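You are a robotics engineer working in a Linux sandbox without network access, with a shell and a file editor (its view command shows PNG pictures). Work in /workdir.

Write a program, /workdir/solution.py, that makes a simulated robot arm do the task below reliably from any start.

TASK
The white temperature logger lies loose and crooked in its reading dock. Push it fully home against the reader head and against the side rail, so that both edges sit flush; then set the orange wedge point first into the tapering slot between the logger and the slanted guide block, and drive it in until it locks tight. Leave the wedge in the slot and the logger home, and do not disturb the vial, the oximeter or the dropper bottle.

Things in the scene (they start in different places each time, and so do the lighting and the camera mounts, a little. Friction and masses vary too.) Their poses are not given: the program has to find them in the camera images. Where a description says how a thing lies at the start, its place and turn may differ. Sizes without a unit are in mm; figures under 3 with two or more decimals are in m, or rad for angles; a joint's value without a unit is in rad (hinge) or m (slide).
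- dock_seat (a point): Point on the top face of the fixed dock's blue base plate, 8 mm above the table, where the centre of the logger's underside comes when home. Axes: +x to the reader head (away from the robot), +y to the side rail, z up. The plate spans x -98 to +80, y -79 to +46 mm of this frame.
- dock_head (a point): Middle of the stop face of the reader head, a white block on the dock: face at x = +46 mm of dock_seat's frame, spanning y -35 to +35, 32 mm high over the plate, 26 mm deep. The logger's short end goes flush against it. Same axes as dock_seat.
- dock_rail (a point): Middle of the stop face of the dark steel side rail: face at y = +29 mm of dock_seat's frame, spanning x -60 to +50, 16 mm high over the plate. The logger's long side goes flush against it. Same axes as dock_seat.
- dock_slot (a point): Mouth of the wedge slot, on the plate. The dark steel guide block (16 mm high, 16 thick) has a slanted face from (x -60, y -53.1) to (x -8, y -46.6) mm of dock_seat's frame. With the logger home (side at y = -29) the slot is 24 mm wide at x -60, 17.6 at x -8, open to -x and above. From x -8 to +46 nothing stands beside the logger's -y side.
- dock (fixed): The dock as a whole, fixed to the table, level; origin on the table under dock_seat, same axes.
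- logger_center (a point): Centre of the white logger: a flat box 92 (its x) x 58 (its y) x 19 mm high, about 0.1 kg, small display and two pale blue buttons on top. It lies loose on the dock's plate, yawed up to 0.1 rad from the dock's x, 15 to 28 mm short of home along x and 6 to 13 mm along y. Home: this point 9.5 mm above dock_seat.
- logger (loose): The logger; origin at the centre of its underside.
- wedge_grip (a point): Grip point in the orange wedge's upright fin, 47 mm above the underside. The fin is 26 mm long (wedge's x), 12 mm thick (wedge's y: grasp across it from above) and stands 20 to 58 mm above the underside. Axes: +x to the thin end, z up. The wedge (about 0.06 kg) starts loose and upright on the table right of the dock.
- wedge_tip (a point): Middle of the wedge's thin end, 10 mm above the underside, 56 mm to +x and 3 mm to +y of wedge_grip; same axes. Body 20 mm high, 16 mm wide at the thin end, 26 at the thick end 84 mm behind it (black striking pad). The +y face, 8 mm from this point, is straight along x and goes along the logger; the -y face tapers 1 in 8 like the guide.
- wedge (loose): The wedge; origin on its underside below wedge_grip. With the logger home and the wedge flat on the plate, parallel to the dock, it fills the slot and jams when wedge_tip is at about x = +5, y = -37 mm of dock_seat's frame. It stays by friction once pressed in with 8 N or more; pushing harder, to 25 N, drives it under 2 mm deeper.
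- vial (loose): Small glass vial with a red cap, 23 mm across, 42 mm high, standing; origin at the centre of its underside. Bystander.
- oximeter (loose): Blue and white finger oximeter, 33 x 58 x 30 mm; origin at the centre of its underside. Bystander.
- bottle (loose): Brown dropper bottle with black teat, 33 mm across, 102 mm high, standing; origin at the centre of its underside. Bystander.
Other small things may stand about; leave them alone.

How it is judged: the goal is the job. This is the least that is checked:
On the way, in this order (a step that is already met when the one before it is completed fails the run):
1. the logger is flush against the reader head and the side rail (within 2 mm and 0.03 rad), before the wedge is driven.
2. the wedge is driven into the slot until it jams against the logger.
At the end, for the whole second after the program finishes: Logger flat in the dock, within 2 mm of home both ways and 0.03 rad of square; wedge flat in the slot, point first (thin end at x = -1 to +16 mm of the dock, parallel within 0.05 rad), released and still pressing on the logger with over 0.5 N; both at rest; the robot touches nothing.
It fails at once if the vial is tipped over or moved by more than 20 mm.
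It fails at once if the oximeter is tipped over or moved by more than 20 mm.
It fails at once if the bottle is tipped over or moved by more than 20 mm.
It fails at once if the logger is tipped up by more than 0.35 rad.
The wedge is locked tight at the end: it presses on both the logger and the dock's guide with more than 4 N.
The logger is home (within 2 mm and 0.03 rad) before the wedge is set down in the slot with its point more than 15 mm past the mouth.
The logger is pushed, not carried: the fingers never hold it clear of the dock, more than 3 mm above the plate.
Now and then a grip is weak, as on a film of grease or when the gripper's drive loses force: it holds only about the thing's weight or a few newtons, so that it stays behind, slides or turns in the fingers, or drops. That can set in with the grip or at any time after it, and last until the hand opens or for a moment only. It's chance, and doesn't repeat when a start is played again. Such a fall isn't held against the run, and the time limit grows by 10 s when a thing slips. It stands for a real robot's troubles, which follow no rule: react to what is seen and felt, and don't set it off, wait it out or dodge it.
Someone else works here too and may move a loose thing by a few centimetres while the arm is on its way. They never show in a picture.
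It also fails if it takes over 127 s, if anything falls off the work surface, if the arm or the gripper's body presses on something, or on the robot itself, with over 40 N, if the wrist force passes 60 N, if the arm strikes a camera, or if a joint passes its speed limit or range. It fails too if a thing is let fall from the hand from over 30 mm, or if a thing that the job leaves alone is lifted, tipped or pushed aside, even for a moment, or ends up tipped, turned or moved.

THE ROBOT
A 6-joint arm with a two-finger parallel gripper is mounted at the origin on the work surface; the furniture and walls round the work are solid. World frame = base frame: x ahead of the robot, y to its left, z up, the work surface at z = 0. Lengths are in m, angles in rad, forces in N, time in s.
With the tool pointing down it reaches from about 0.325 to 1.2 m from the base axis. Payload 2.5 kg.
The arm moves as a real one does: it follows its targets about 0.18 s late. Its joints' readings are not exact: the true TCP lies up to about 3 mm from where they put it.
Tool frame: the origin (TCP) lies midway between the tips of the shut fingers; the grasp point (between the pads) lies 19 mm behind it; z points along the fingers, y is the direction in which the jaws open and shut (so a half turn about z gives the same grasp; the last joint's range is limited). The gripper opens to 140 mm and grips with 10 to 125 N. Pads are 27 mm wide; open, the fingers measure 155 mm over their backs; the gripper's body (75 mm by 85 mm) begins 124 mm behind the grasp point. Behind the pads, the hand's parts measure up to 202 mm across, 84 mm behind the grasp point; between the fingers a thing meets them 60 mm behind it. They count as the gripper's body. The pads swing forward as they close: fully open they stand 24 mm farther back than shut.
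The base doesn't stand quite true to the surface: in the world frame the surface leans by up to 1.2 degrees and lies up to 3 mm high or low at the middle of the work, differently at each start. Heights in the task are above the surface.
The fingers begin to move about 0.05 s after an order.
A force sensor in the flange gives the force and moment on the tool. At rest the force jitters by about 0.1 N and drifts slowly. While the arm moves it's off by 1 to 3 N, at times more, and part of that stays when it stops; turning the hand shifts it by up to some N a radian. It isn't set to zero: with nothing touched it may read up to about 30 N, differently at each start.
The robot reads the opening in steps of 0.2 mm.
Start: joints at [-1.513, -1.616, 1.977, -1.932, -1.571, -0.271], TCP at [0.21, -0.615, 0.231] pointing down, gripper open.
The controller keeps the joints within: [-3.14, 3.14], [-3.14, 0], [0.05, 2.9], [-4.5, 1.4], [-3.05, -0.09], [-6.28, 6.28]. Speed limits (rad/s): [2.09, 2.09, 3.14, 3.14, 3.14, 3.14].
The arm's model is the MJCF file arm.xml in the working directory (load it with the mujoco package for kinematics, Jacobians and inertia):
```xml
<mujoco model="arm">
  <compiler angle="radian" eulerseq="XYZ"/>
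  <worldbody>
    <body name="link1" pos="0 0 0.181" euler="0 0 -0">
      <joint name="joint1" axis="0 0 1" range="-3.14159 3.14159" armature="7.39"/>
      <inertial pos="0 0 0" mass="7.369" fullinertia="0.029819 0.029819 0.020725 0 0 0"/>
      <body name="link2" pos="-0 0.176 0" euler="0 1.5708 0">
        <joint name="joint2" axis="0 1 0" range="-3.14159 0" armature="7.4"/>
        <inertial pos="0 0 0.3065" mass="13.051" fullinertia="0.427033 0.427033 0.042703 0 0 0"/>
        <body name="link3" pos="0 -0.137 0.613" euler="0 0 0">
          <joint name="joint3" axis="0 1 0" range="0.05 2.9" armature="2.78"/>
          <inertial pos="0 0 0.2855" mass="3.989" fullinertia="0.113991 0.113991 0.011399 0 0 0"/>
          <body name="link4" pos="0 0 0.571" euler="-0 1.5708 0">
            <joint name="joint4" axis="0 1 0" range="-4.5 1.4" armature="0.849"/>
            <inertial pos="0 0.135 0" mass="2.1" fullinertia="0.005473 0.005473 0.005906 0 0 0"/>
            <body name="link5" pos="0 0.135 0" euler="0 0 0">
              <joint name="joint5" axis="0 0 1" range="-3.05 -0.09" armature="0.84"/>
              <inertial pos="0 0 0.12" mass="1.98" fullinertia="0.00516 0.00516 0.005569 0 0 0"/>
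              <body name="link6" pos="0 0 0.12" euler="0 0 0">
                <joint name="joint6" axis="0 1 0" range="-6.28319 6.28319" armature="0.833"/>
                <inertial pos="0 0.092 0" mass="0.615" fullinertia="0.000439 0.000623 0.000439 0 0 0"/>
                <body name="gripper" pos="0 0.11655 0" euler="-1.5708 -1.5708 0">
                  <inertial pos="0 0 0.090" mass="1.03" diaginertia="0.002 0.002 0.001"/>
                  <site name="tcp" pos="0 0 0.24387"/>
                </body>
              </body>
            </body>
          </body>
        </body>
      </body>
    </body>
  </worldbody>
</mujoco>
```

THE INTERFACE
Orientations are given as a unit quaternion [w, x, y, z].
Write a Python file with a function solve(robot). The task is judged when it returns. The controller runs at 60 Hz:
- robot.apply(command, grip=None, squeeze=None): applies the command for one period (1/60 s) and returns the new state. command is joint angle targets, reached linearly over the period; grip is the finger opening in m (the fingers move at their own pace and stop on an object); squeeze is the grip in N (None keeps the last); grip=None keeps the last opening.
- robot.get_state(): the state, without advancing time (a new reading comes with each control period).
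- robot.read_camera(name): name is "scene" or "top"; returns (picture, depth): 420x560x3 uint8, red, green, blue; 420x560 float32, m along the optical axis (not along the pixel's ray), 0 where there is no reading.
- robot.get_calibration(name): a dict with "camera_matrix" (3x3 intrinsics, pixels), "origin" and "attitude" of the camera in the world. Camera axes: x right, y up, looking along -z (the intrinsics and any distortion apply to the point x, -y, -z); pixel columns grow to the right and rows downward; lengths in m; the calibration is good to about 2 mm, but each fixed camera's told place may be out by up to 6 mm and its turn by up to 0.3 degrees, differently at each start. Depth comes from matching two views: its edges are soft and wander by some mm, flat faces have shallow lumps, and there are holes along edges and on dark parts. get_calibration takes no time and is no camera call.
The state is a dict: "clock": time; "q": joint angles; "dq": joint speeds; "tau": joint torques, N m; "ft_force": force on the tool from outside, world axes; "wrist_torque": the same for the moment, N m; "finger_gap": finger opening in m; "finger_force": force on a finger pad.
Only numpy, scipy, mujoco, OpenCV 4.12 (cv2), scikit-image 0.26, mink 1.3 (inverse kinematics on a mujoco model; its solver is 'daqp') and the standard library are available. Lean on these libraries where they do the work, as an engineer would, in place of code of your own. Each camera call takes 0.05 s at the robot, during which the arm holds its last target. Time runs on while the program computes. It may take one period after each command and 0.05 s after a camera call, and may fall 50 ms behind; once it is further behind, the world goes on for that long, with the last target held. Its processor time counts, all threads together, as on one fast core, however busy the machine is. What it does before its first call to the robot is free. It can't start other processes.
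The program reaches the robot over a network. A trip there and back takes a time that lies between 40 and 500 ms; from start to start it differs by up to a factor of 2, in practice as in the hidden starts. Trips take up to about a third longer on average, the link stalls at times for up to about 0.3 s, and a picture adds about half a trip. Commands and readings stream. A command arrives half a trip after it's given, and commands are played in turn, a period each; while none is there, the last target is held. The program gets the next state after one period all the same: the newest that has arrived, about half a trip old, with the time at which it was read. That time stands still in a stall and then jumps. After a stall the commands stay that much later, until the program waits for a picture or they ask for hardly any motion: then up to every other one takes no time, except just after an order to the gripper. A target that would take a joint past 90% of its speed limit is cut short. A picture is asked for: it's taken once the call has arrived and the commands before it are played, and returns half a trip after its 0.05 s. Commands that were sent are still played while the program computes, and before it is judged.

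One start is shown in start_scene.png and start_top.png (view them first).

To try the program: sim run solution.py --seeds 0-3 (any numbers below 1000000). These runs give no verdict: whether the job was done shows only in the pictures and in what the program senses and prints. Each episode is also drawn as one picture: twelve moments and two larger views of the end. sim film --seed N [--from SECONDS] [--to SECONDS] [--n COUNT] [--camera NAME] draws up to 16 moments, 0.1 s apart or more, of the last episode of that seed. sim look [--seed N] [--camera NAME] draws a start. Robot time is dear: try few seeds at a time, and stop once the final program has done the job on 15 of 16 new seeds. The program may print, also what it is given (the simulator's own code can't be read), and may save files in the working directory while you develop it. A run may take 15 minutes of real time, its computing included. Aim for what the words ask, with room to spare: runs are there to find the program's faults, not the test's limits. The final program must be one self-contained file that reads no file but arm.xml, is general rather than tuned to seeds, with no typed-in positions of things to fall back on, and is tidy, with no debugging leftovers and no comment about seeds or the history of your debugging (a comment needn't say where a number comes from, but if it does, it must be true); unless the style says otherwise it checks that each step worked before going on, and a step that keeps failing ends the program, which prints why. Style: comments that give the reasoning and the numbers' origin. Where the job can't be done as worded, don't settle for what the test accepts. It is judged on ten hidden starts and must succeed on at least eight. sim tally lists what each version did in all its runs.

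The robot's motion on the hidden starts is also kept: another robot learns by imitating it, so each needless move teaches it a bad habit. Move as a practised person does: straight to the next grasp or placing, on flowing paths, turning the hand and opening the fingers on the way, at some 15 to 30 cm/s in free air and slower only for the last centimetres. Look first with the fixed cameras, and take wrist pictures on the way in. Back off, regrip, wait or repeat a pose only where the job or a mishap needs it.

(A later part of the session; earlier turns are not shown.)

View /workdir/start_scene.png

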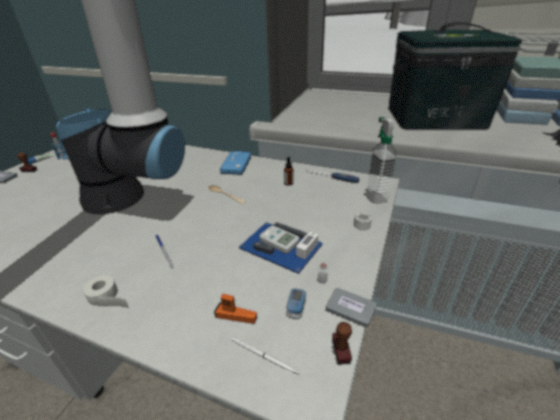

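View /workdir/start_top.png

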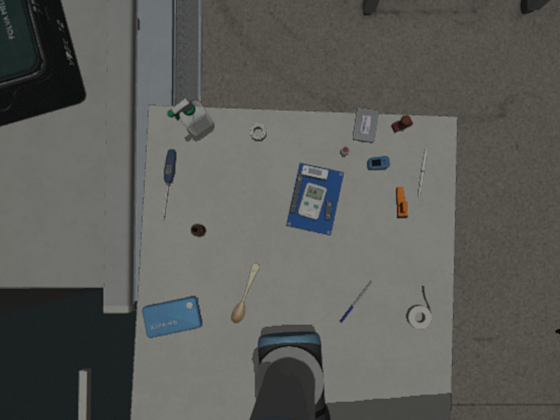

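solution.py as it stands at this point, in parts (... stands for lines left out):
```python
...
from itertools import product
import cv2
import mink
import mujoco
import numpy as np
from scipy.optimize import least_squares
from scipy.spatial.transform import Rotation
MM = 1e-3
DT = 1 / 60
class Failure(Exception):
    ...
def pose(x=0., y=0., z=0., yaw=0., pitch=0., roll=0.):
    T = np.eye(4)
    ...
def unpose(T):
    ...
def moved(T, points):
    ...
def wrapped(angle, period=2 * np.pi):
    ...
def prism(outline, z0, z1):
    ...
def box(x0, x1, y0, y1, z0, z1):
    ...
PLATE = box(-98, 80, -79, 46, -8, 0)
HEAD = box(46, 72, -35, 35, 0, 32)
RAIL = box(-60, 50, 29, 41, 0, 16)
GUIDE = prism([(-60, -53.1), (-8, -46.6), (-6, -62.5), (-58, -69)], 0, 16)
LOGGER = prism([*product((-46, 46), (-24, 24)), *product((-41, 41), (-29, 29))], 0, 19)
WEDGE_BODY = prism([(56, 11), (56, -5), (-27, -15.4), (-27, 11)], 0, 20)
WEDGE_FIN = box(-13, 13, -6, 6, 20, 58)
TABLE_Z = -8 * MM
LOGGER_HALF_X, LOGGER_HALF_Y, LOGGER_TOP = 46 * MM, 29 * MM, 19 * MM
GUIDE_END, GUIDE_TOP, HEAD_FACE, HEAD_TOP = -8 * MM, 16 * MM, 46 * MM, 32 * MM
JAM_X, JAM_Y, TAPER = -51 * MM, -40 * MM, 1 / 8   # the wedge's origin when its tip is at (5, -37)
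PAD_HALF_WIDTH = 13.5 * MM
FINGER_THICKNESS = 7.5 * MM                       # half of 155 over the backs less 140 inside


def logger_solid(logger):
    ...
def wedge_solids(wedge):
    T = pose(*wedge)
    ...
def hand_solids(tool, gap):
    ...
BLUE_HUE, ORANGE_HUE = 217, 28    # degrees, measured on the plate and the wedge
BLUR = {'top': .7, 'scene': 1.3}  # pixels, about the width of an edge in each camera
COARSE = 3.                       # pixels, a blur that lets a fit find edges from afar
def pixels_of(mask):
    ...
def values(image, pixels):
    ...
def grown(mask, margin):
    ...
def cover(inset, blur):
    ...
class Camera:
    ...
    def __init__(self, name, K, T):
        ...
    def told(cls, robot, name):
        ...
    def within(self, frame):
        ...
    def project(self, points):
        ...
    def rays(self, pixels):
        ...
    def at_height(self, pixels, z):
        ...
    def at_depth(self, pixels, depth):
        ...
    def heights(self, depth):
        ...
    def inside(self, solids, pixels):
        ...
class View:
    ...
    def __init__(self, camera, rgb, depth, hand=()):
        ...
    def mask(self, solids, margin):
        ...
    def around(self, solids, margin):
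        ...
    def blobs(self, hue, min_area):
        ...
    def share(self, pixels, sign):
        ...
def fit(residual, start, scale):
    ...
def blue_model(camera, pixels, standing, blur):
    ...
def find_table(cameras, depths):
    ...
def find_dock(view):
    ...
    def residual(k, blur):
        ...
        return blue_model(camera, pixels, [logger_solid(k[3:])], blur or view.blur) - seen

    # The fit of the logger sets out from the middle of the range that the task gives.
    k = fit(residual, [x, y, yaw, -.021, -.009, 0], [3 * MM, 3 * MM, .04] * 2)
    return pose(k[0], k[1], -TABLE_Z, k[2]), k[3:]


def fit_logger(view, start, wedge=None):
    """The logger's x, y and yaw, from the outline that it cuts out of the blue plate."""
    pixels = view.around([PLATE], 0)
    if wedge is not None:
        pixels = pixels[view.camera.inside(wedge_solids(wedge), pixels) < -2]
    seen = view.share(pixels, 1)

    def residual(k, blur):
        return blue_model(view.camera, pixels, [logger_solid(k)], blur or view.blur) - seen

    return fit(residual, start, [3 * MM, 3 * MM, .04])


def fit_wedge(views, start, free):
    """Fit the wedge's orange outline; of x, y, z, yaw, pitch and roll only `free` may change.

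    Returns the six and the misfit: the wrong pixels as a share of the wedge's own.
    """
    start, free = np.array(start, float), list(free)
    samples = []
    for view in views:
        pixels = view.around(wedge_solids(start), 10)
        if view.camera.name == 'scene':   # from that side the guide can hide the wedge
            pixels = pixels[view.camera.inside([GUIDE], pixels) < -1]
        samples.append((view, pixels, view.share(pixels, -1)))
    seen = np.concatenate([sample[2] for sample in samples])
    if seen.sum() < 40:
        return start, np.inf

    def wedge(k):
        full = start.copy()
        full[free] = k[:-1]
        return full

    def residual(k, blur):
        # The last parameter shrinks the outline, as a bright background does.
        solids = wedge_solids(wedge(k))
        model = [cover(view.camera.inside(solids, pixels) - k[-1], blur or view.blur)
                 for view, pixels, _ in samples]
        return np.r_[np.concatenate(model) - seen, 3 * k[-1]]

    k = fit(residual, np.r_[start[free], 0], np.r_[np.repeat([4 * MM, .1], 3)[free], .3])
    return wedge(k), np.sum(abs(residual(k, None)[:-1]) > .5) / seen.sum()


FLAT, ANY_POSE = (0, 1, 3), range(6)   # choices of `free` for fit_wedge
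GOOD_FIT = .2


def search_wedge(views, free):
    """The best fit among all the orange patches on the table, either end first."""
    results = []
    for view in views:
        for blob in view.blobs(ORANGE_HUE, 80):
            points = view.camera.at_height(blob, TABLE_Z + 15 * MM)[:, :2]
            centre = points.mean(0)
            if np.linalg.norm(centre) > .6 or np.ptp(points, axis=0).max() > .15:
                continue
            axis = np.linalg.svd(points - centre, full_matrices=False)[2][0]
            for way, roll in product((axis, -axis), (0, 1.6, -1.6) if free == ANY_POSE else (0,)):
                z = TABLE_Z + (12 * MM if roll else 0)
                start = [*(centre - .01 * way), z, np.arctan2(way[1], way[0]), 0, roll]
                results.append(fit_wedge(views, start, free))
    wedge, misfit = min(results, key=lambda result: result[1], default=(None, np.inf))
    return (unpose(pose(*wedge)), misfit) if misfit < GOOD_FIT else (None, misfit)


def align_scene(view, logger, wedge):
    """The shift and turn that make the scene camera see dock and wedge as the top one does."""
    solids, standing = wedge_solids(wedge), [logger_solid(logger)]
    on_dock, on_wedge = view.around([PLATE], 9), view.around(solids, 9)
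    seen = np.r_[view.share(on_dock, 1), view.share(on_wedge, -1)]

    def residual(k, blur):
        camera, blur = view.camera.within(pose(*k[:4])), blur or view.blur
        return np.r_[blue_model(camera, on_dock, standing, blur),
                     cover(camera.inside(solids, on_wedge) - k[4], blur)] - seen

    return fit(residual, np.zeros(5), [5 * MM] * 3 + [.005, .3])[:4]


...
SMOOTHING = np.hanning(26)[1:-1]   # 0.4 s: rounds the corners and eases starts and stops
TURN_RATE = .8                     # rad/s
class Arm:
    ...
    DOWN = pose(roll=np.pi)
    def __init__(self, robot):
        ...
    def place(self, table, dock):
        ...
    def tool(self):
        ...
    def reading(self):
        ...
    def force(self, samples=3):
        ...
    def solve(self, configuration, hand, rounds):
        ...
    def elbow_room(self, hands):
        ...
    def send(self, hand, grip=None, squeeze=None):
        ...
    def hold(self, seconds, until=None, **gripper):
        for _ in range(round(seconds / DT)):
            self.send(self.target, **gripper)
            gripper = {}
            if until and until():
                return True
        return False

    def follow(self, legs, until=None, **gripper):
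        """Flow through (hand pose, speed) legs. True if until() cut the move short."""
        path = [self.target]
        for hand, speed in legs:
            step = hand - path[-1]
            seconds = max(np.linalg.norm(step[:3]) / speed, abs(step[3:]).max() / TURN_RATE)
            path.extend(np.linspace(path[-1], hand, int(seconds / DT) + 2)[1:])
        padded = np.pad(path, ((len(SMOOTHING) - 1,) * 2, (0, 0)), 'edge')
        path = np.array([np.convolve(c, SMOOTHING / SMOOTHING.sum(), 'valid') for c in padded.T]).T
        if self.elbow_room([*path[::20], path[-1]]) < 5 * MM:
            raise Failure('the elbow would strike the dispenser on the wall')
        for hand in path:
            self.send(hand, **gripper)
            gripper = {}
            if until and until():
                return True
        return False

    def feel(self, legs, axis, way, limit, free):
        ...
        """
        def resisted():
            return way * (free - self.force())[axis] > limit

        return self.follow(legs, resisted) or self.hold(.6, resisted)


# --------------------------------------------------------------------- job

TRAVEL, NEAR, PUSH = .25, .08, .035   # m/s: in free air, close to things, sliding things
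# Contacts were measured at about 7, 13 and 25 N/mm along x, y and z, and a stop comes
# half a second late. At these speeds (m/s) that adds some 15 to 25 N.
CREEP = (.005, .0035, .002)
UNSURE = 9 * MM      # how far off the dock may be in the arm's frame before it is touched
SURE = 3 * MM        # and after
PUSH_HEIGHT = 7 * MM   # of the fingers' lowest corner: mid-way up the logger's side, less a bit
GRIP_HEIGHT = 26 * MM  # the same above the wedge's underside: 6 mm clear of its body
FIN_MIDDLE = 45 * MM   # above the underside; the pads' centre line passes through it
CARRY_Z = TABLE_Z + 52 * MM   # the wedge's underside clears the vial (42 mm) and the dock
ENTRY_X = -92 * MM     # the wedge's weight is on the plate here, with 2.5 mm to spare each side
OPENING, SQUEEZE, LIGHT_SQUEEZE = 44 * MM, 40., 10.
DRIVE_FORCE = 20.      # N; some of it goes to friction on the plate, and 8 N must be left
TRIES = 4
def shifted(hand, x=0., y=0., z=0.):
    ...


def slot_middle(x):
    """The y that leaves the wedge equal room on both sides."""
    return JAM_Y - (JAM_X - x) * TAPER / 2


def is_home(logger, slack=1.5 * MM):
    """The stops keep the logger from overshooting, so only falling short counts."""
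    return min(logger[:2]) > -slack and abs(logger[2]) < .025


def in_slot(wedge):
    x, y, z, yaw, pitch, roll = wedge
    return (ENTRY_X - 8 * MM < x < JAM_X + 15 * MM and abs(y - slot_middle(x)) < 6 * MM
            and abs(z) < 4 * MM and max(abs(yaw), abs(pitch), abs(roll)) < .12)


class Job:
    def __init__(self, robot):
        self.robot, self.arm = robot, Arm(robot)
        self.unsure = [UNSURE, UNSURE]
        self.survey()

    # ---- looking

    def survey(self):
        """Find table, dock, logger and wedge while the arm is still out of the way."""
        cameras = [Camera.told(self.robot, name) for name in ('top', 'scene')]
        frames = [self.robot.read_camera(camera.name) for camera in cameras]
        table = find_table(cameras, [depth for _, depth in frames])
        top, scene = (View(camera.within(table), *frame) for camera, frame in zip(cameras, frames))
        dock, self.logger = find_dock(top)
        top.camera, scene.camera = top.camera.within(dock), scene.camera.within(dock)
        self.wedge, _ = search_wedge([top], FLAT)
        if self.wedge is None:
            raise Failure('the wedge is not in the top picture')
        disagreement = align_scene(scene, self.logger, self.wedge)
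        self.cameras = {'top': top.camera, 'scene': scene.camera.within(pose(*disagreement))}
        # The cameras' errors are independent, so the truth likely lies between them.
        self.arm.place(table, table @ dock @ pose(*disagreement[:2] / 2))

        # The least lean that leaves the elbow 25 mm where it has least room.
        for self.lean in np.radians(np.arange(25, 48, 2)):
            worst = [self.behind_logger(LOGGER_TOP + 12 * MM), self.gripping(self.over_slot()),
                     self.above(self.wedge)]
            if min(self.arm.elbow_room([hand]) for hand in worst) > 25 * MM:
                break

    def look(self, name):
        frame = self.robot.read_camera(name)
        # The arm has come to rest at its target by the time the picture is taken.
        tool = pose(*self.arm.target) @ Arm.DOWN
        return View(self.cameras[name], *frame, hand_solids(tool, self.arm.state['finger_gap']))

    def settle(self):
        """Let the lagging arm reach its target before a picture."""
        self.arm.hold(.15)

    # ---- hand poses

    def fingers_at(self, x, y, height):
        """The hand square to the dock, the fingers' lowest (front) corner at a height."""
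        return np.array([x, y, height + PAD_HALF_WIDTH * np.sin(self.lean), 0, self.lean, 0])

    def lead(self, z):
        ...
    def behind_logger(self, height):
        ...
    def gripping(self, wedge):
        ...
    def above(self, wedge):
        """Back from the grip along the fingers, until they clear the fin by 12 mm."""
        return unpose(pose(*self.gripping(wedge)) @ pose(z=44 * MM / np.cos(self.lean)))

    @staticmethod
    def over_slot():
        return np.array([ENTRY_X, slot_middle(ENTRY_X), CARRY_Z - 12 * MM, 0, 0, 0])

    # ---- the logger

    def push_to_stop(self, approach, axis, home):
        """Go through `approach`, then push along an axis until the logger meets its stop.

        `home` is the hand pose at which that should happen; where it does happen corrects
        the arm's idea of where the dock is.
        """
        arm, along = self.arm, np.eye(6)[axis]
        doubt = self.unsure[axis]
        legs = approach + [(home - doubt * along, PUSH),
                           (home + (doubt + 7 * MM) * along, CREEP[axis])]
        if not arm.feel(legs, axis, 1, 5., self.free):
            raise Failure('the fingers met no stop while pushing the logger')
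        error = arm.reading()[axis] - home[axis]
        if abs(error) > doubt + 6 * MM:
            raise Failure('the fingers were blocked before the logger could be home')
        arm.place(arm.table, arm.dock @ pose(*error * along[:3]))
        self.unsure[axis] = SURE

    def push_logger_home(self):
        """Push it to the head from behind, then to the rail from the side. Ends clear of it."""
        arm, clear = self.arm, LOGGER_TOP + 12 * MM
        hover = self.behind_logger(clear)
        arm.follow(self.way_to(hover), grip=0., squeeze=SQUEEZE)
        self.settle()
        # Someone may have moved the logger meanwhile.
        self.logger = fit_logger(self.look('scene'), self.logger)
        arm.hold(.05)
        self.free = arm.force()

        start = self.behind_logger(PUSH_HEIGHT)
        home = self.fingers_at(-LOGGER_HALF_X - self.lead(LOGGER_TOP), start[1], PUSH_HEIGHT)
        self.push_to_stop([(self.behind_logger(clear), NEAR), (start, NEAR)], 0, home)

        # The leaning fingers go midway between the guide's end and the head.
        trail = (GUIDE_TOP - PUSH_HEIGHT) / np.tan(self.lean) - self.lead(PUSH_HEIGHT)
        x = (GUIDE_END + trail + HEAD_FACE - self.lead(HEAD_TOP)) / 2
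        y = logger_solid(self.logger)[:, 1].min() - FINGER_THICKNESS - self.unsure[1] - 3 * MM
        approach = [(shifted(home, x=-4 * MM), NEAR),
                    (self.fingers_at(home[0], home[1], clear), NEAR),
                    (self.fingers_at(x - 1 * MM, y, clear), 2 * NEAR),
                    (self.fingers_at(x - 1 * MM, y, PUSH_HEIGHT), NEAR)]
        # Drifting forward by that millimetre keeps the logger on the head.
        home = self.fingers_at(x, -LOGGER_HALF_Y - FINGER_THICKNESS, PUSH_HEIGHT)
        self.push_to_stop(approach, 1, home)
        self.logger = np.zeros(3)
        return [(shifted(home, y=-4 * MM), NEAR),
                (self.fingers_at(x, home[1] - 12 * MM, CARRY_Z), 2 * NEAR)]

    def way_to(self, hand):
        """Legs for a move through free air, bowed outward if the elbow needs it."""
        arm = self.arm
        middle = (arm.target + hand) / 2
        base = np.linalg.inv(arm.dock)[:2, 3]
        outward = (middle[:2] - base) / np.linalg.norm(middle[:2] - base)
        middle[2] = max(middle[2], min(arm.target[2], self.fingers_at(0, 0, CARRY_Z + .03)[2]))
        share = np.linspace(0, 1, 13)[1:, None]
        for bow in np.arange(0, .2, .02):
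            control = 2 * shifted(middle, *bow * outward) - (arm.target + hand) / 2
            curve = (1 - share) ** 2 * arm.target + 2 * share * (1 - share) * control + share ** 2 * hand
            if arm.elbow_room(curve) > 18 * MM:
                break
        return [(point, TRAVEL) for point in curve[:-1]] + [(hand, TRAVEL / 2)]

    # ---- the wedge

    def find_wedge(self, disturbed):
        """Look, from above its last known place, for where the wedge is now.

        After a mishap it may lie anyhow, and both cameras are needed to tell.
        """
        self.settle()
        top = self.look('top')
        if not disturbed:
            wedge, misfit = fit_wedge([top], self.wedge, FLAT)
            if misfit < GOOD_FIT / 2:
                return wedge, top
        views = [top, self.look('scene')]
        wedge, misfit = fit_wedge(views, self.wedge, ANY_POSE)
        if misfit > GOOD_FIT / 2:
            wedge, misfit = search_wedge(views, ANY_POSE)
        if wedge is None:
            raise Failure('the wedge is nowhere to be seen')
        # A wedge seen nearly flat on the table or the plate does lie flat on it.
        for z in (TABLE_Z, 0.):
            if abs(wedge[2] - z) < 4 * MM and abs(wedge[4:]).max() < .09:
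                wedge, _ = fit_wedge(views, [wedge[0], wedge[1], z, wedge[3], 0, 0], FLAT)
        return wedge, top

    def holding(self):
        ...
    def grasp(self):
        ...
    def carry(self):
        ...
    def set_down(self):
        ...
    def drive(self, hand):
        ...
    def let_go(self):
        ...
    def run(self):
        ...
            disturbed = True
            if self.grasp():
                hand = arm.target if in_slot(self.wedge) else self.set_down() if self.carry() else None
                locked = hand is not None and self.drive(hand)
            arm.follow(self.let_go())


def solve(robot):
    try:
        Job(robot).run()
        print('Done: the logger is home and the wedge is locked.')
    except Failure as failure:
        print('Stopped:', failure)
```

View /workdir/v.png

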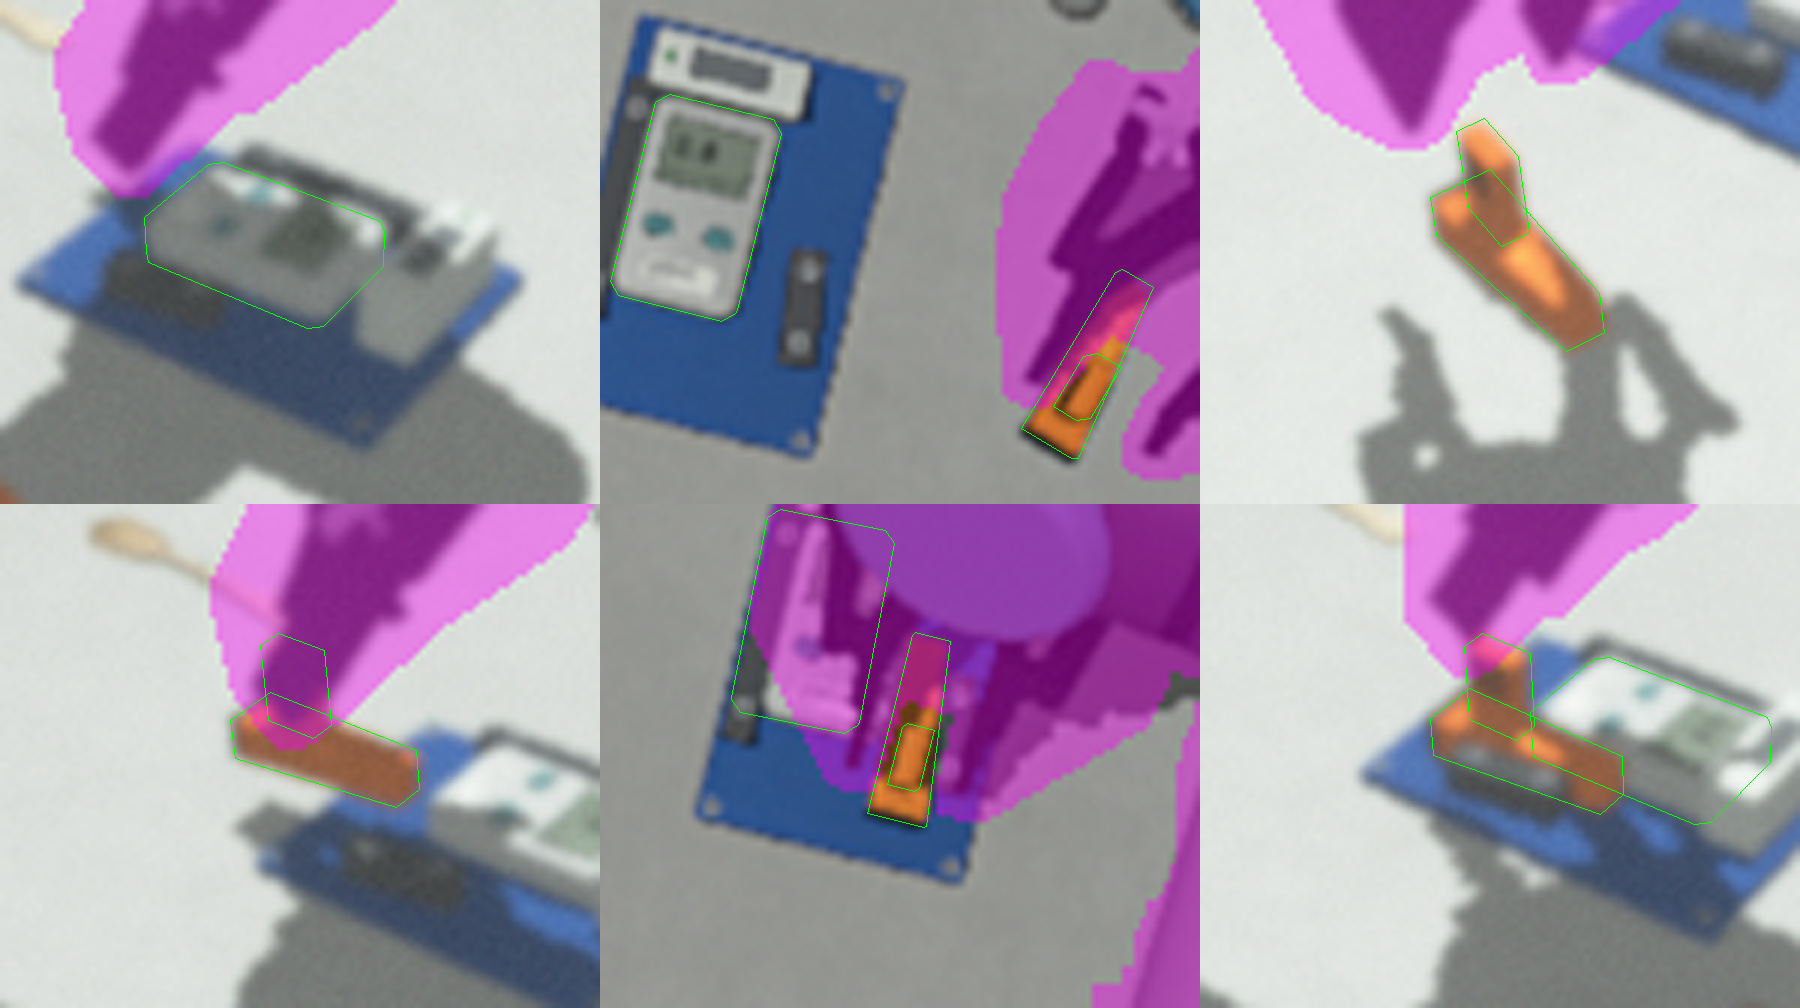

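```bash
cd /workdir; cat > ed.py <<'E'
s=open('solution.py').read()
def rep(a,b):
    global s
    assert s.count(a)==1,a
    s=s.replace(a,b)
def between(a,b,new):
    global s
    i=s.index(a);j=s.index(b,i);s=s[:i]+new+s[j:]
E
cat > e1.py <<'E'
exec(open('ed.py').read())
between("def fit_logger(","def fit_wedge(",'''def fit_logger(views, start, wedge=None):
    """The logger's x, y and yaw, from the outline that it cuts out of the blue plate."""
    samples = []
    for view in views:
        pixels = view.around([PLATE], 0)
        if wedge is not None:
            pixels = pixels[view.camera.inside(wedge_solids(wedge), pixels) < -2]
        samples.append((view, pixels, view.share(pixels, 1)))
    scale = np.array([3 * MM, 3 * MM, .04])

    def residual(k, blur):
        errors = [blue_model(view.camera, pixels, [logger_solid(k)], blur or view.blur) - seen
                  for view, pixels, seen in samples]
        # A weak pull towards the start holds whatever the visible edges leave open.
        return np.concatenate(errors + [.15 * (k - start) / scale])

    return fit(residual, start, scale)


''')
between("    def follow(","# --------------------------------------------------------------------- job",'''    def follow(self, legs, until=None):
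        """Flow through legs of (hand pose, speed[, gripper order]). True if until() cut it short."""
        path, orders = [self.target], {}
        for hand, speed, *order in legs:
            if order:   # given once the smoothed path is wholly past the leg before
                orders[len(path) + len(SMOOTHING) if len(path) > 1 else 0] = order[0]
            step = hand - path[-1]
            seconds = max(np.linalg.norm(step[:3]) / speed, abs(step[3:]).max() / TURN_RATE)
            path.extend(np.linspace(path[-1], hand, int(seconds / DT) + 2)[1:])
        padded = np.pad(path, ((len(SMOOTHING) - 1,) * 2, (0, 0)), 'edge')
        path = np.array([np.convolve(c, SMOOTHING / SMOOTHING.sum(), 'valid') for c in padded.T]).T
        if self.elbow_room([*path[::30], path[-1]]) < 5 * MM:
            raise Failure('the elbow would strike the dispenser on the wall')
        for i, hand in enumerate(path):
            self.send(hand, **orders.get(min(i, len(path) - 1), {}))
            if until and until():
                return True
        return False

    def relax(self):
        """Take the load off a contact: aim for where the hand has actually got to."""
        self.send(np.r_[self.reading()[:3], self.target[3:]])

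    def feel(self, legs, axis, way, limit, free):
        """Follow the legs until something resists along an axis; True if it did.

        `free` is the force read when nothing is touched. Forces come in about half a
        second late, so the last leg is followed by a wait for what it may have met.
        """
        def resisted():
            return way * (free - self.force())[axis] > limit

        touched = self.follow(legs, resisted) or self.hold(.6, resisted)
        if touched:
            self.relax()
        return touched


''')
rep("orders.get(min(i, len(path) - 1), {})","orders.get(i, {})")
rep("CREEP = (.005, .0035, .002)","CREEP = (.005, .003, .0015)")
rep("add some 15 to 25 N","add some 20 N") if "add some 15" in s else rep("adds some 15 to 25 N","adds some 20 N")
between("    def push_to_stop(","    def way_to(",'''    def push_to_stop(self, approach, home, axis, drift=0.):
        """Go through `approach`, then push along an axis until the logger meets its stop.

        `home` is the hand pose at which that should happen; where it does happen corrects
        the arm's idea of where the dock is. `drift` slants the push towards +x.
        """
        arm, doubt = self.arm, self.unsure[axis]
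        along = shifted(np.eye(6)[axis], x=drift)
        legs = approach + [(home - doubt * along, PUSH),
                           (home + (doubt + 7 * MM) * along, CREEP[axis])]
        if not arm.feel(legs, axis, 1, 5., self.free):
            raise Failure('the fingers met no stop while pushing the logger')
        error = arm.target[axis] - home[axis]
        if abs(error) > doubt + 7 * MM:
            raise Failure('the fingers were blocked before the logger could be home')
        arm.place(arm.table, arm.dock @ pose(*error * np.eye(3)[axis]))
        self.unsure[axis] = SURE

    def push_logger_home(self):
        """Push it to the head from behind, then to the rail from the side.

        Returns the legs that take the fingers clear, for the next move to flow from.
        """
        arm, clear = self.arm, LOGGER_TOP + 12 * MM
        legs = self.way_to(self.behind_logger(clear))
        arm.follow([(*legs[0], dict(grip=0., squeeze=SQUEEZE)), *legs[1:]])
        # Someone may have moved the logger meanwhile.
        self.logger = fit_logger(self.look('scene'), self.logger)
        self.tare()

        start = self.behind_logger(PUSH_HEIGHT)
        home = self.fingers_at(-LOGGER_HALF_X - self.lead(LOGGER_TOP), start[1], PUSH_HEIGHT)
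        self.push_to_stop([(self.behind_logger(clear), NEAR), (start, NEAR)], home, 0)

        # The leaning fingers come down 5 mm past the guide's end. They push slantwise, so
        # that their friction keeps the logger on the head; that leaves 10 mm to the head.
        drift = .3
        trail = (GUIDE_TOP - PUSH_HEIGHT) / np.tan(self.lean) - self.lead(PUSH_HEIGHT)
        x = GUIDE_END + trail + 5 * MM
        y = logger_solid(self.logger)[:, 1].min() - FINGER_THICKNESS - self.unsure[1] - 2 * MM
        back = arm.target[0] - 3 * MM
        approach = [(self.fingers_at(back, home[1], PUSH_HEIGHT), NEAR),
                    (self.fingers_at(back + 8 * MM, home[1], clear), NEAR),
                    (self.fingers_at(x, y, clear), 2 * NEAR),
                    (self.fingers_at(x, y, PUSH_HEIGHT), NEAR)]
        y_home = -LOGGER_HALF_Y - FINGER_THICKNESS
        home = self.fingers_at(x + drift * (y_home - y), y_home, PUSH_HEIGHT)
        self.push_to_stop(approach, home, 1, drift)
        self.logger = np.zeros(3)
        return [(shifted(arm.target, y=-4 * MM), NEAR),
                (self.fingers_at(arm.target[0], y_home - 15 * MM, CARRY_Z + 5 * MM), 2 * NEAR)]

''')
between("    def look(","    # ---- hand poses",'''    def look(self, *names):
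        """Views from the named cameras, taken with the arm at rest at its target."""
        self.arm.hold(.1)   # with the path's eased end, this covers the arm's lag
        hand = hand_solids(pose(*self.arm.target) @ Arm.DOWN, self.arm.state['finger_gap'])
        return [View(self.cameras[name], *self.robot.read_camera(name), hand) for name in names]

    def tare(self):
        """Note what the force sensor reads with the hand at rest and touching nothing."""
        self.arm.hold(3 * DT)
        self.free = self.arm.force()

''')
between("    def find_wedge(","def solve(robot)",'''    def locate_wedge(self, views):
        """The wedge's pose, however it lies, from both cameras."""
        wedge, misfit = fit_wedge(views, self.wedge, ANY_POSE)
        if misfit > GOOD_FIT / 4:
            wedge, misfit = search_wedge(views, ANY_POSE)
        if wedge is None:
            raise Failure('the wedge is nowhere to be seen')
        # Lying flat on the table or the plate is the likelier story if it fits as well.
        z = min((TABLE_Z, 0.), key=lambda level: abs(level - wedge[2]))
        flat, flat_misfit = fit_wedge(views, [wedge[0], wedge[1], z, wedge[3], 0, 0], FLAT)
        return flat if abs(wedge[4:]).max() < .15 and flat_misfit < misfit + .03 else wedge

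    def check_wedge(self, views):
        """Update the wedge's pose from views taken above it, following it if it has moved."""
        for _ in range(TRIES):
            if len(views) == 1:
                wedge, misfit = fit_wedge(views, self.wedge, FLAT)
                if misfit < GOOD_FIT / 4 and same_place(wedge, self.wedge, 3 * MM):
                    return
                views = views + self.look('scene')
            before, self.wedge = self.wedge, self.locate_wedge(views)
            if abs(self.wedge[5]) > .7:
                raise Failure('the wedge lies on its side')
            if same_place(before, self.wedge, 10 * MM):
                return
            self.arm.follow([(self.above(self.wedge), 2 * NEAR)])
            views = self.look('top', 'scene')
        raise Failure('the wedge is never seen twice in the same place')

    def holding(self):
        """The fin is 12 mm thick; the fingers give by about 2 mm under the squeeze."""
        return 6 * MM < self.arm.state['finger_gap'] < 14 * MM

    def grasp(self):
        arm = self.arm
        arm.follow([(self.above(self.wedge), 2 * NEAR), (self.gripping(self.wedge), NEAR)])
        self.tare()
        arm.hold(1.5, lambda: arm.state['finger_force'] > SQUEEZE / 2, grip=0., squeeze=SQUEEZE)
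        return self.holding()

    def carry(self, place):
        """Bring the wedge over a place; False if it is lost on the way."""
        arm = self.arm
        lifted = np.r_[self.wedge[:2], CARRY_Z, self.wedge[3:]]
        goal = np.r_[place[:2], CARRY_Z, place[3:]]
        if arm.follow([(self.gripping(lifted), 1.5 * NEAR), (self.gripping(goal), .8 * TRAVEL)],
                      lambda: not self.holding()):
            self.wedge = np.r_[arm.reading()[:2], TABLE_Z, arm.reading()[3], 0, 0]
            return False
        self.wedge = goal
        return True

    def set_down(self, place, views):
        """Lower the wedge from over a place until it stands there; False if it had slipped."""
        arm = self.arm
        seen, misfit = fit_wedge(views, self.wedge, (0, 2, 4))
        self.tare()
        if not self.holding():
            return False
        if misfit > GOOD_FIT:
            raise Failure('the wedge is not to be seen in the hand')
        # The wedge turns about the pads, so the fin's middle tells how far it has slid.
        slid = moved(pose(*seen), [0, 0, FIN_MIDDLE]) - moved(pose(*self.wedge), [0, 0, FIN_MIDDLE])
        self.wedge = place
        down = shifted(self.gripping(place), x=-slid[0], z=max(-slid[2], 0))
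        if abs(seen[4]) > .07 or abs(slid).max() > 7 * MM:
            # Held lightly, it turns flat as it comes down, ready for a fresh grip.
            arm.follow([(shifted(down, z=20 * MM), NEAR, dict(squeeze=LIGHT_SQUEEZE)),
                        (shifted(down, z=1 * MM), PUSH / 2)])
            return False
        legs = [(shifted(down, z=22 * MM), NEAR), (shifted(down, z=2.5 * MM), PUSH),
                (shifted(down, z=-6 * MM), CREEP[2])]
        return arm.feel(legs, 2, -1, 3.5, self.free) and arm.target[2] < down[2] + 5 * MM

    def drive(self):
        """Slide the held wedge up the slot; True if it jammed under DRIVE_FORCE."""
        arm = self.arm
        # A third of a millimetre up, so that the stiff arm does not grind it on the plate.
        start = shifted(arm.target, z=.3 * MM)
        jam = shifted(start, JAM_X - self.wedge[0], JAM_Y - self.wedge[1])
        close = shifted(jam, -5 * MM, slot_middle(JAM_X - 5 * MM) - JAM_Y)
        self.wedge = JAMMED
        if close[0] > start[0] and arm.follow([(start, NEAR), (close, PUSH)],
                                              lambda: (self.free - arm.force())[0] > DRIVE_FORCE):
            return False
        while arm.target[0] < jam[0] + 14 * MM:
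            load = arm.force() - self.free
            if -load[0] > DRIVE_FORCE:
                return True
            # Ease off as the load builds. Give way sideways, so that the slot centres the
            # wedge: 0.06 mm/s per N sheds a side load in about a second, slower than the lag.
            speed = CREEP[0] if -load[0] < 6 else .4 * CREEP[0]
            arm.send(shifted(arm.target, speed * DT, np.clip(load[1], -15, 15) * .06 * MM * DT))
        return False

    def let_go(self):
        """Unload, open, and draw the hand back along the fingers, clear of the fin."""
        arm = self.arm
        arm.relax()
        arm.hold(.2)
        arm.hold(1., lambda: arm.state['finger_gap'] > 15 * MM, grip=OPENING)
        arm.follow([(backed_off(arm.target), 1.5 * NEAR)])

    def fit_and_drive(self, parking):
        """From above the wedge: grip it, bring it to the slot, drive it. True if it jammed."""
        if not self.grasp():
            return False
        if not in_slot(self.wedge):
            if not self.carry(ENTRY):
                return False
            views = self.look('scene')
            # This camera sees less of the logger, so it is trusted only with gross errors.
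            logger = fit_logger(views, self.logger, self.wedge)
            if min(logger[:2]) < -4 * MM and self.holding():
                self.logger = logger
                if self.carry(parking):
                    self.set_down(parking, self.look('scene'))
                return False
            if not self.set_down(ENTRY, views):
                return False
        return self.drive()

    # ---- the whole

    def seat_logger(self):
        """Push the logger home and go on to above the wedge, where both get checked."""
        for _ in range(TRIES):
            leave = self.push_logger_home()
            self.arm.follow(leave + [(self.above(self.wedge), TRAVEL, dict(grip=OPENING))])
            views = self.look('top')
            self.logger = fit_logger(views, self.logger)
            if is_home(self.logger):
                self.check_wedge(views)
                return
        raise Failure('the logger does not stay home')

    def run(self):
        self.seat_logger()
        parking = self.wedge
        for _ in range(TRIES):
            jammed = self.fit_and_drive(parking)
            self.let_go()
            views = self.look('top', 'scene')
            self.check_wedge(views)
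            self.logger = fit_logger(views, self.logger, self.wedge)
            if jammed and is_locked(self.wedge):
                # A wedge that deep proves the logger's y and yaw; its x is left to check.
                if self.logger[0] < -2 * MM:
                    raise Failure('the wedge is locked, but the logger is short of the head')
                return
            if self.wedge[1] < PLATE[:, 1].min() - 30 * MM and not is_home(self.logger):
                self.seat_logger()
        raise Failure('the wedge could not be driven in')


''')
rep('''        """Back from the grip along the fingers, until they clear the fin by 12 mm."""
        return unpose(pose(*self.gripping(wedge)) @ pose(z=44 * MM / np.cos(self.lean)))

    @staticmethod
    def over_slot():
        return np.array([ENTRY_X, slot_middle(ENTRY_X), CARRY_Z - 12 * MM, 0, 0, 0])
''','''        return backed_off(self.gripping(wedge))
''')
rep("self.gripping(self.over_slot()),","self.above(ENTRY),")
between("ENTRY_X = ","OPENING,","")
rep('''def is_home(logger, slack=1.5 * MM):
    """The stops keep the logger from overshooting, so only falling short counts."""
    return min(logger[:2]) > -slack and abs(logger[2]) < .025
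''','''# The wedge is set down where its weight is on the plate and it has 2.5 mm to spare each side.
ENTRY = np.array([-92 * MM, slot_middle(-92 * MM), 0, 0, 0, 0])
JAMMED = np.array([JAM_X, JAM_Y, 0, 0, 0, 0])


def backed_off(hand):
    """Back from a grip along the fingers, until they clear the fin's top by 12 mm."""
    return unpose(pose(*hand) @ pose(z=44 * MM / np.cos(hand[4])))


def same_place(a, b, tolerance):
    """Whether no corner of the wedge differs by more than the tolerance."""
    return np.linalg.norm(wedge_solids(a)[0] - wedge_solids(b)[0], axis=1).max() < tolerance


def is_home(logger):
    """The stops keep the logger from overshooting, so only falling short counts."""
    return min(logger[:2]) > -1.5 * MM and abs(logger[2]) < .025


def is_locked(wedge):
    """The task wants the tip at x = -1 to +16 mm, that is 6 mm short of the jam to 11 past."""
    return in_slot(wedge) and -5 * MM < wedge[0] - JAM_X < 11 * MM
''')
rep("ENTRY_X - 8 * MM","ENTRY[0] - 8 * MM")
rep("GUIDE_END, GUIDE_TOP, HEAD_FACE, HEAD_TOP = -8 * MM, 16 * MM, 46 * MM, 32 * MM","GUIDE_END, GUIDE_TOP = -8 * MM, 16 * MM")
open('solution.py','w').write(s)
E
python e1.py
cat > trace.py.in <<'E'

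# ======== development trace
import pickle as _pk
np.set_printoptions(precision=1,suppress=True,linewidth=200)
_S={}
def _t(): return '%.1f'%_S['r'].s['clock']
class _R:
    def __init__(s,r): s.r=r;s.s=r.get_state();s.log=[];s.shots=[];s.inject=None
    def get_state(s): return s.r.get_state()
    def get_calibration(s,n): return s.r.get_calibration(n)
    def read_camera(s,n):
        f=s.r.read_camera(n);J=_S.get('J');s.shots.append((n,f,J.arm.target.copy(),s.s['finger_gap']));return f
    def apply(s,q,g=None,f=None):
        if s.inject: g,f=s.inject(g,f)
        s.s=s.r.apply(q,g,f);a=_S['J'].arm
        s.log.append(np.r_[s.s['clock'],a.target,s.s['q'],s.s['ft_force']@a.dock[:3,:3],s.s['finger_gap'],s.s['finger_force']]);return s.s
def _fn(name,fmt):
    f=globals()[name]
    def w(*a,**k):
        r=f(*a,**k);m=fmt(r,a)
        if m:print(_t(),name,m)
        return r
    globals()[name]=w
def _m(name,fmt):
    f=getattr(Job,name)
    def w(J,*a,**k):
        _S['J']=J;_S['in']=name;n=len(_S['r'].log);d=J.arm.dock.copy();r=f(J,*a,**k);L=np.array(_S['r'].log[n:])
        pk=(L[:,13:16]-getattr(J,'free',0)) if len(L) else np.zeros((1,3))
        print(_t(),name,fmt(J,r,d),'pk',pk[abs(pk).argmax(0),range(3)]);return r
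    setattr(Job,name,w)
import sys as _sys
_fn('fit_logger',lambda r,a:str(r*1e3));_fn('align_scene',lambda r,a:str(r*1e3))
_fn('fit_wedge',lambda r,a:_sys._getframe(2).f_code.co_name!='search_wedge' and '%s %.3f'%(r[0]*1e3,r[1]));_fn('search_wedge',lambda r,a:'%s %.3f'%(None if r[0] is None else r[0]*1e3,r[1]))
_m('survey',lambda J,r,d:'dock %s lean %.0f logger %s'%(unpose(J.arm.dock)*1e3,np.degrees(J.lean),J.logger*1e3))
_m('push_to_stop',lambda J,r,d:'shift %s'%(unpose(np.linalg.solve(d,J.arm.dock))[:2]*1e3))
for _n in('grasp','carry','set_down','drive','let_go'):_m(_n,lambda J,r,d:'%s at %s gap %.1f F %s'%(r,(J.arm.reading()-J.gripping(J.wedge))[:3]*1e3,J.arm.state['finger_gap']*1e3,J.arm.force()-J.free))
_solve=solve
def solve(robot):
    _S['r']=r=_R(robot)
    if '_inject' in globals():r.inject=_inject
    try:
        _solve(r)
        if '_after' in globals():_after(_S['J'])
    finally:
        J=_S['J'];print('end',_t())
        _pk.dump(dict(log=np.array(r.log),shots=r.shots,cal={n:robot.get_calibration(n) for n in BLUR},dock=J.arm.dock,table=J.arm.table,cams={n:c.T for n,c in J.cameras.items()}),open('data/r%.0f_%.0f.pkl'%tuple(J.arm.dock[:2,3]*1e3),'wb'))
E
cat > t8.py <<'E'
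# offline: elbow room and joint speeds along the transit for extreme docks
from solution import *
import time
class R:
    def __init__(s):s.q=np.array([-1.513, -1.616, 1.977, -1.932, -1.571, -0.271]);s.Q=[]
    def get_state(s):return dict(q=s.q,clock=0,ft_force=np.zeros(3),finger_gap=0,finger_force=0)
    def apply(s,q,*a):s.q=q.copy();s.Q.append(s.q);return s.get_state()
for D,W in product([(.53,.16,.25),(.53,.16,-.25),(.53,-.07,.25),(.53,-.07,-.25),(.65,.16,.25),(.65,-.07,-.25)],[(.5,-.18,.5),(.6,-.32,-.5)]):
    J=Job.__new__(Job);r=R();J.arm=a=Arm(r);J.unsure=[UNSURE]*2;J.logger=np.array([-.028,-.006,.1])
    dock=pose(D[0],D[1],.008,D[2]);a.place(pose(pitch=.02),dock);J.wedge=unpose(np.linalg.solve(dock,pose(W[0],W[1],0,W[2])))
    for J.lean in np.radians(np.arange(25, 48, 2)):
        worst = [J.behind_logger(LOGGER_TOP + 12 * MM), J.above(ENTRY),J.above(J.wedge)]
        if min(a.elbow_room([hand]) for hand in worst) > 25 * MM:break
    t=time.process_time();legs=J.way_to(J.behind_logger(.031));t=time.process_time()-t;p0=a.target;a.follow(legs);n=len(r.Q)
    bow=np.linalg.norm(legs[5][0][:2]-(p0+legs[-1][0])[:2]/2)
    a.follow([(J.fingers_at(.01,-.05,.05),.2),(J.above(J.wedge),.25)]);J.carry.__func__;a.follow([(J.gripping(np.r_[J.wedge[:2],CARRY_Z,J.wedge[3:]]),.1),(J.gripping(shifted(ENTRY,z=CARRY_Z)),.2)])
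    Q=np.array(r.Q);room=.613*np.cos(Q[:,1])-(.047*np.cos(Q[:,0])+.239*np.sin(Q[:,0])+.079)
    cam=1
    for q in Q[::10]:
        a.scratch.update(q);cam=min(cam,*[np.linalg.norm(a.scratch.data.body(b).xpos-[.83,-.66,.53]) for b in('link4','link5','link6')])
    print(D,W,'lean %.0f bow %.2f T %.1f room %.3f %.3f cam %.2f t %.3f'%(np.degrees(J.lean),bow,n/60,room[:n].min(),room[n:].min(),cam,t),abs(np.diff(Q,axis=0)).max().round(3)*60)
E
python t8.py
```

```text
(0.53, 0.16, 0.25) (0.5, -0.18, 0.5) lean 45 bow 0.08 T 4.1 room 0.024 0.028 cam 0.45 t 0.011 0.5399999999999999
(0.53, 0.16, 0.25) (0.6, -0.32, -0.5) lean 45 bow 0.08 T 4.1 room 0.024 0.028 cam 0.23 t 0.011 0.5399999999999999
(0.53, 0.16, -0.25) (0.5, -0.18, 0.5) lean 43 bow 0.10 T 4.3 room 0.024 0.012 cam 0.45 t 0.012 0.72
(0.53, 0.16, -0.25) (0.6, -0.32, -0.5) lean 43 bow 0.10 T 4.3 room 0.024 0.012 cam 0.24 t 0.012 0.48
(0.53, -0.07, 0.25) (0.5, -0.18, 0.5) lean 33 bow 0.00 T 3.0 room 0.023 0.031 cam 0.49 t 0.002 0.84
(0.53, -0.07, 0.25) (0.6, -0.32, -0.5) lean 33 bow 0.00 T 3.0 room 0.023 0.031 cam 0.28 t 0.002 0.6599999999999999
(0.53, -0.07, -0.25) (0.5, -0.18, 0.5) lean 31 bow 0.02 T 3.3 room 0.024 0.024 cam 0.49 t 0.004 0.72
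(0.53, -0.07, -0.25) (0.6, -0.32, -0.5) lean 31 bow 0.02 T 3.3 room 0.024 0.024 cam 0.29 t 0.004 0.48
(0.65, 0.16, 0.25) (0.5, -0.18, 0.5) lean 27 bow 0.10 T 4.3 room 0.024 0.017 cam 0.43 t 0.012 0.5399999999999999
(0.65, 0.16, 0.25) (0.6, -0.32, -0.5) lean 27 bow 0.10 T 4.3 room 0.024 0.022 cam 0.30 t 0.012 0.48
(0.65, -0.07, -0.25) (0.5, -0.18, 0.5) lean 25 bow 0.00 T 3.4 room 0.036 0.034 cam 0.48 t 0.002 0.84
(0.65, -0.07, -0.25) (0.6, -0.32, -0.5) lean 25 bow 0.00 T 3.4 room 0.036 0.080 cam 0.30 t 0.002 0.48
```

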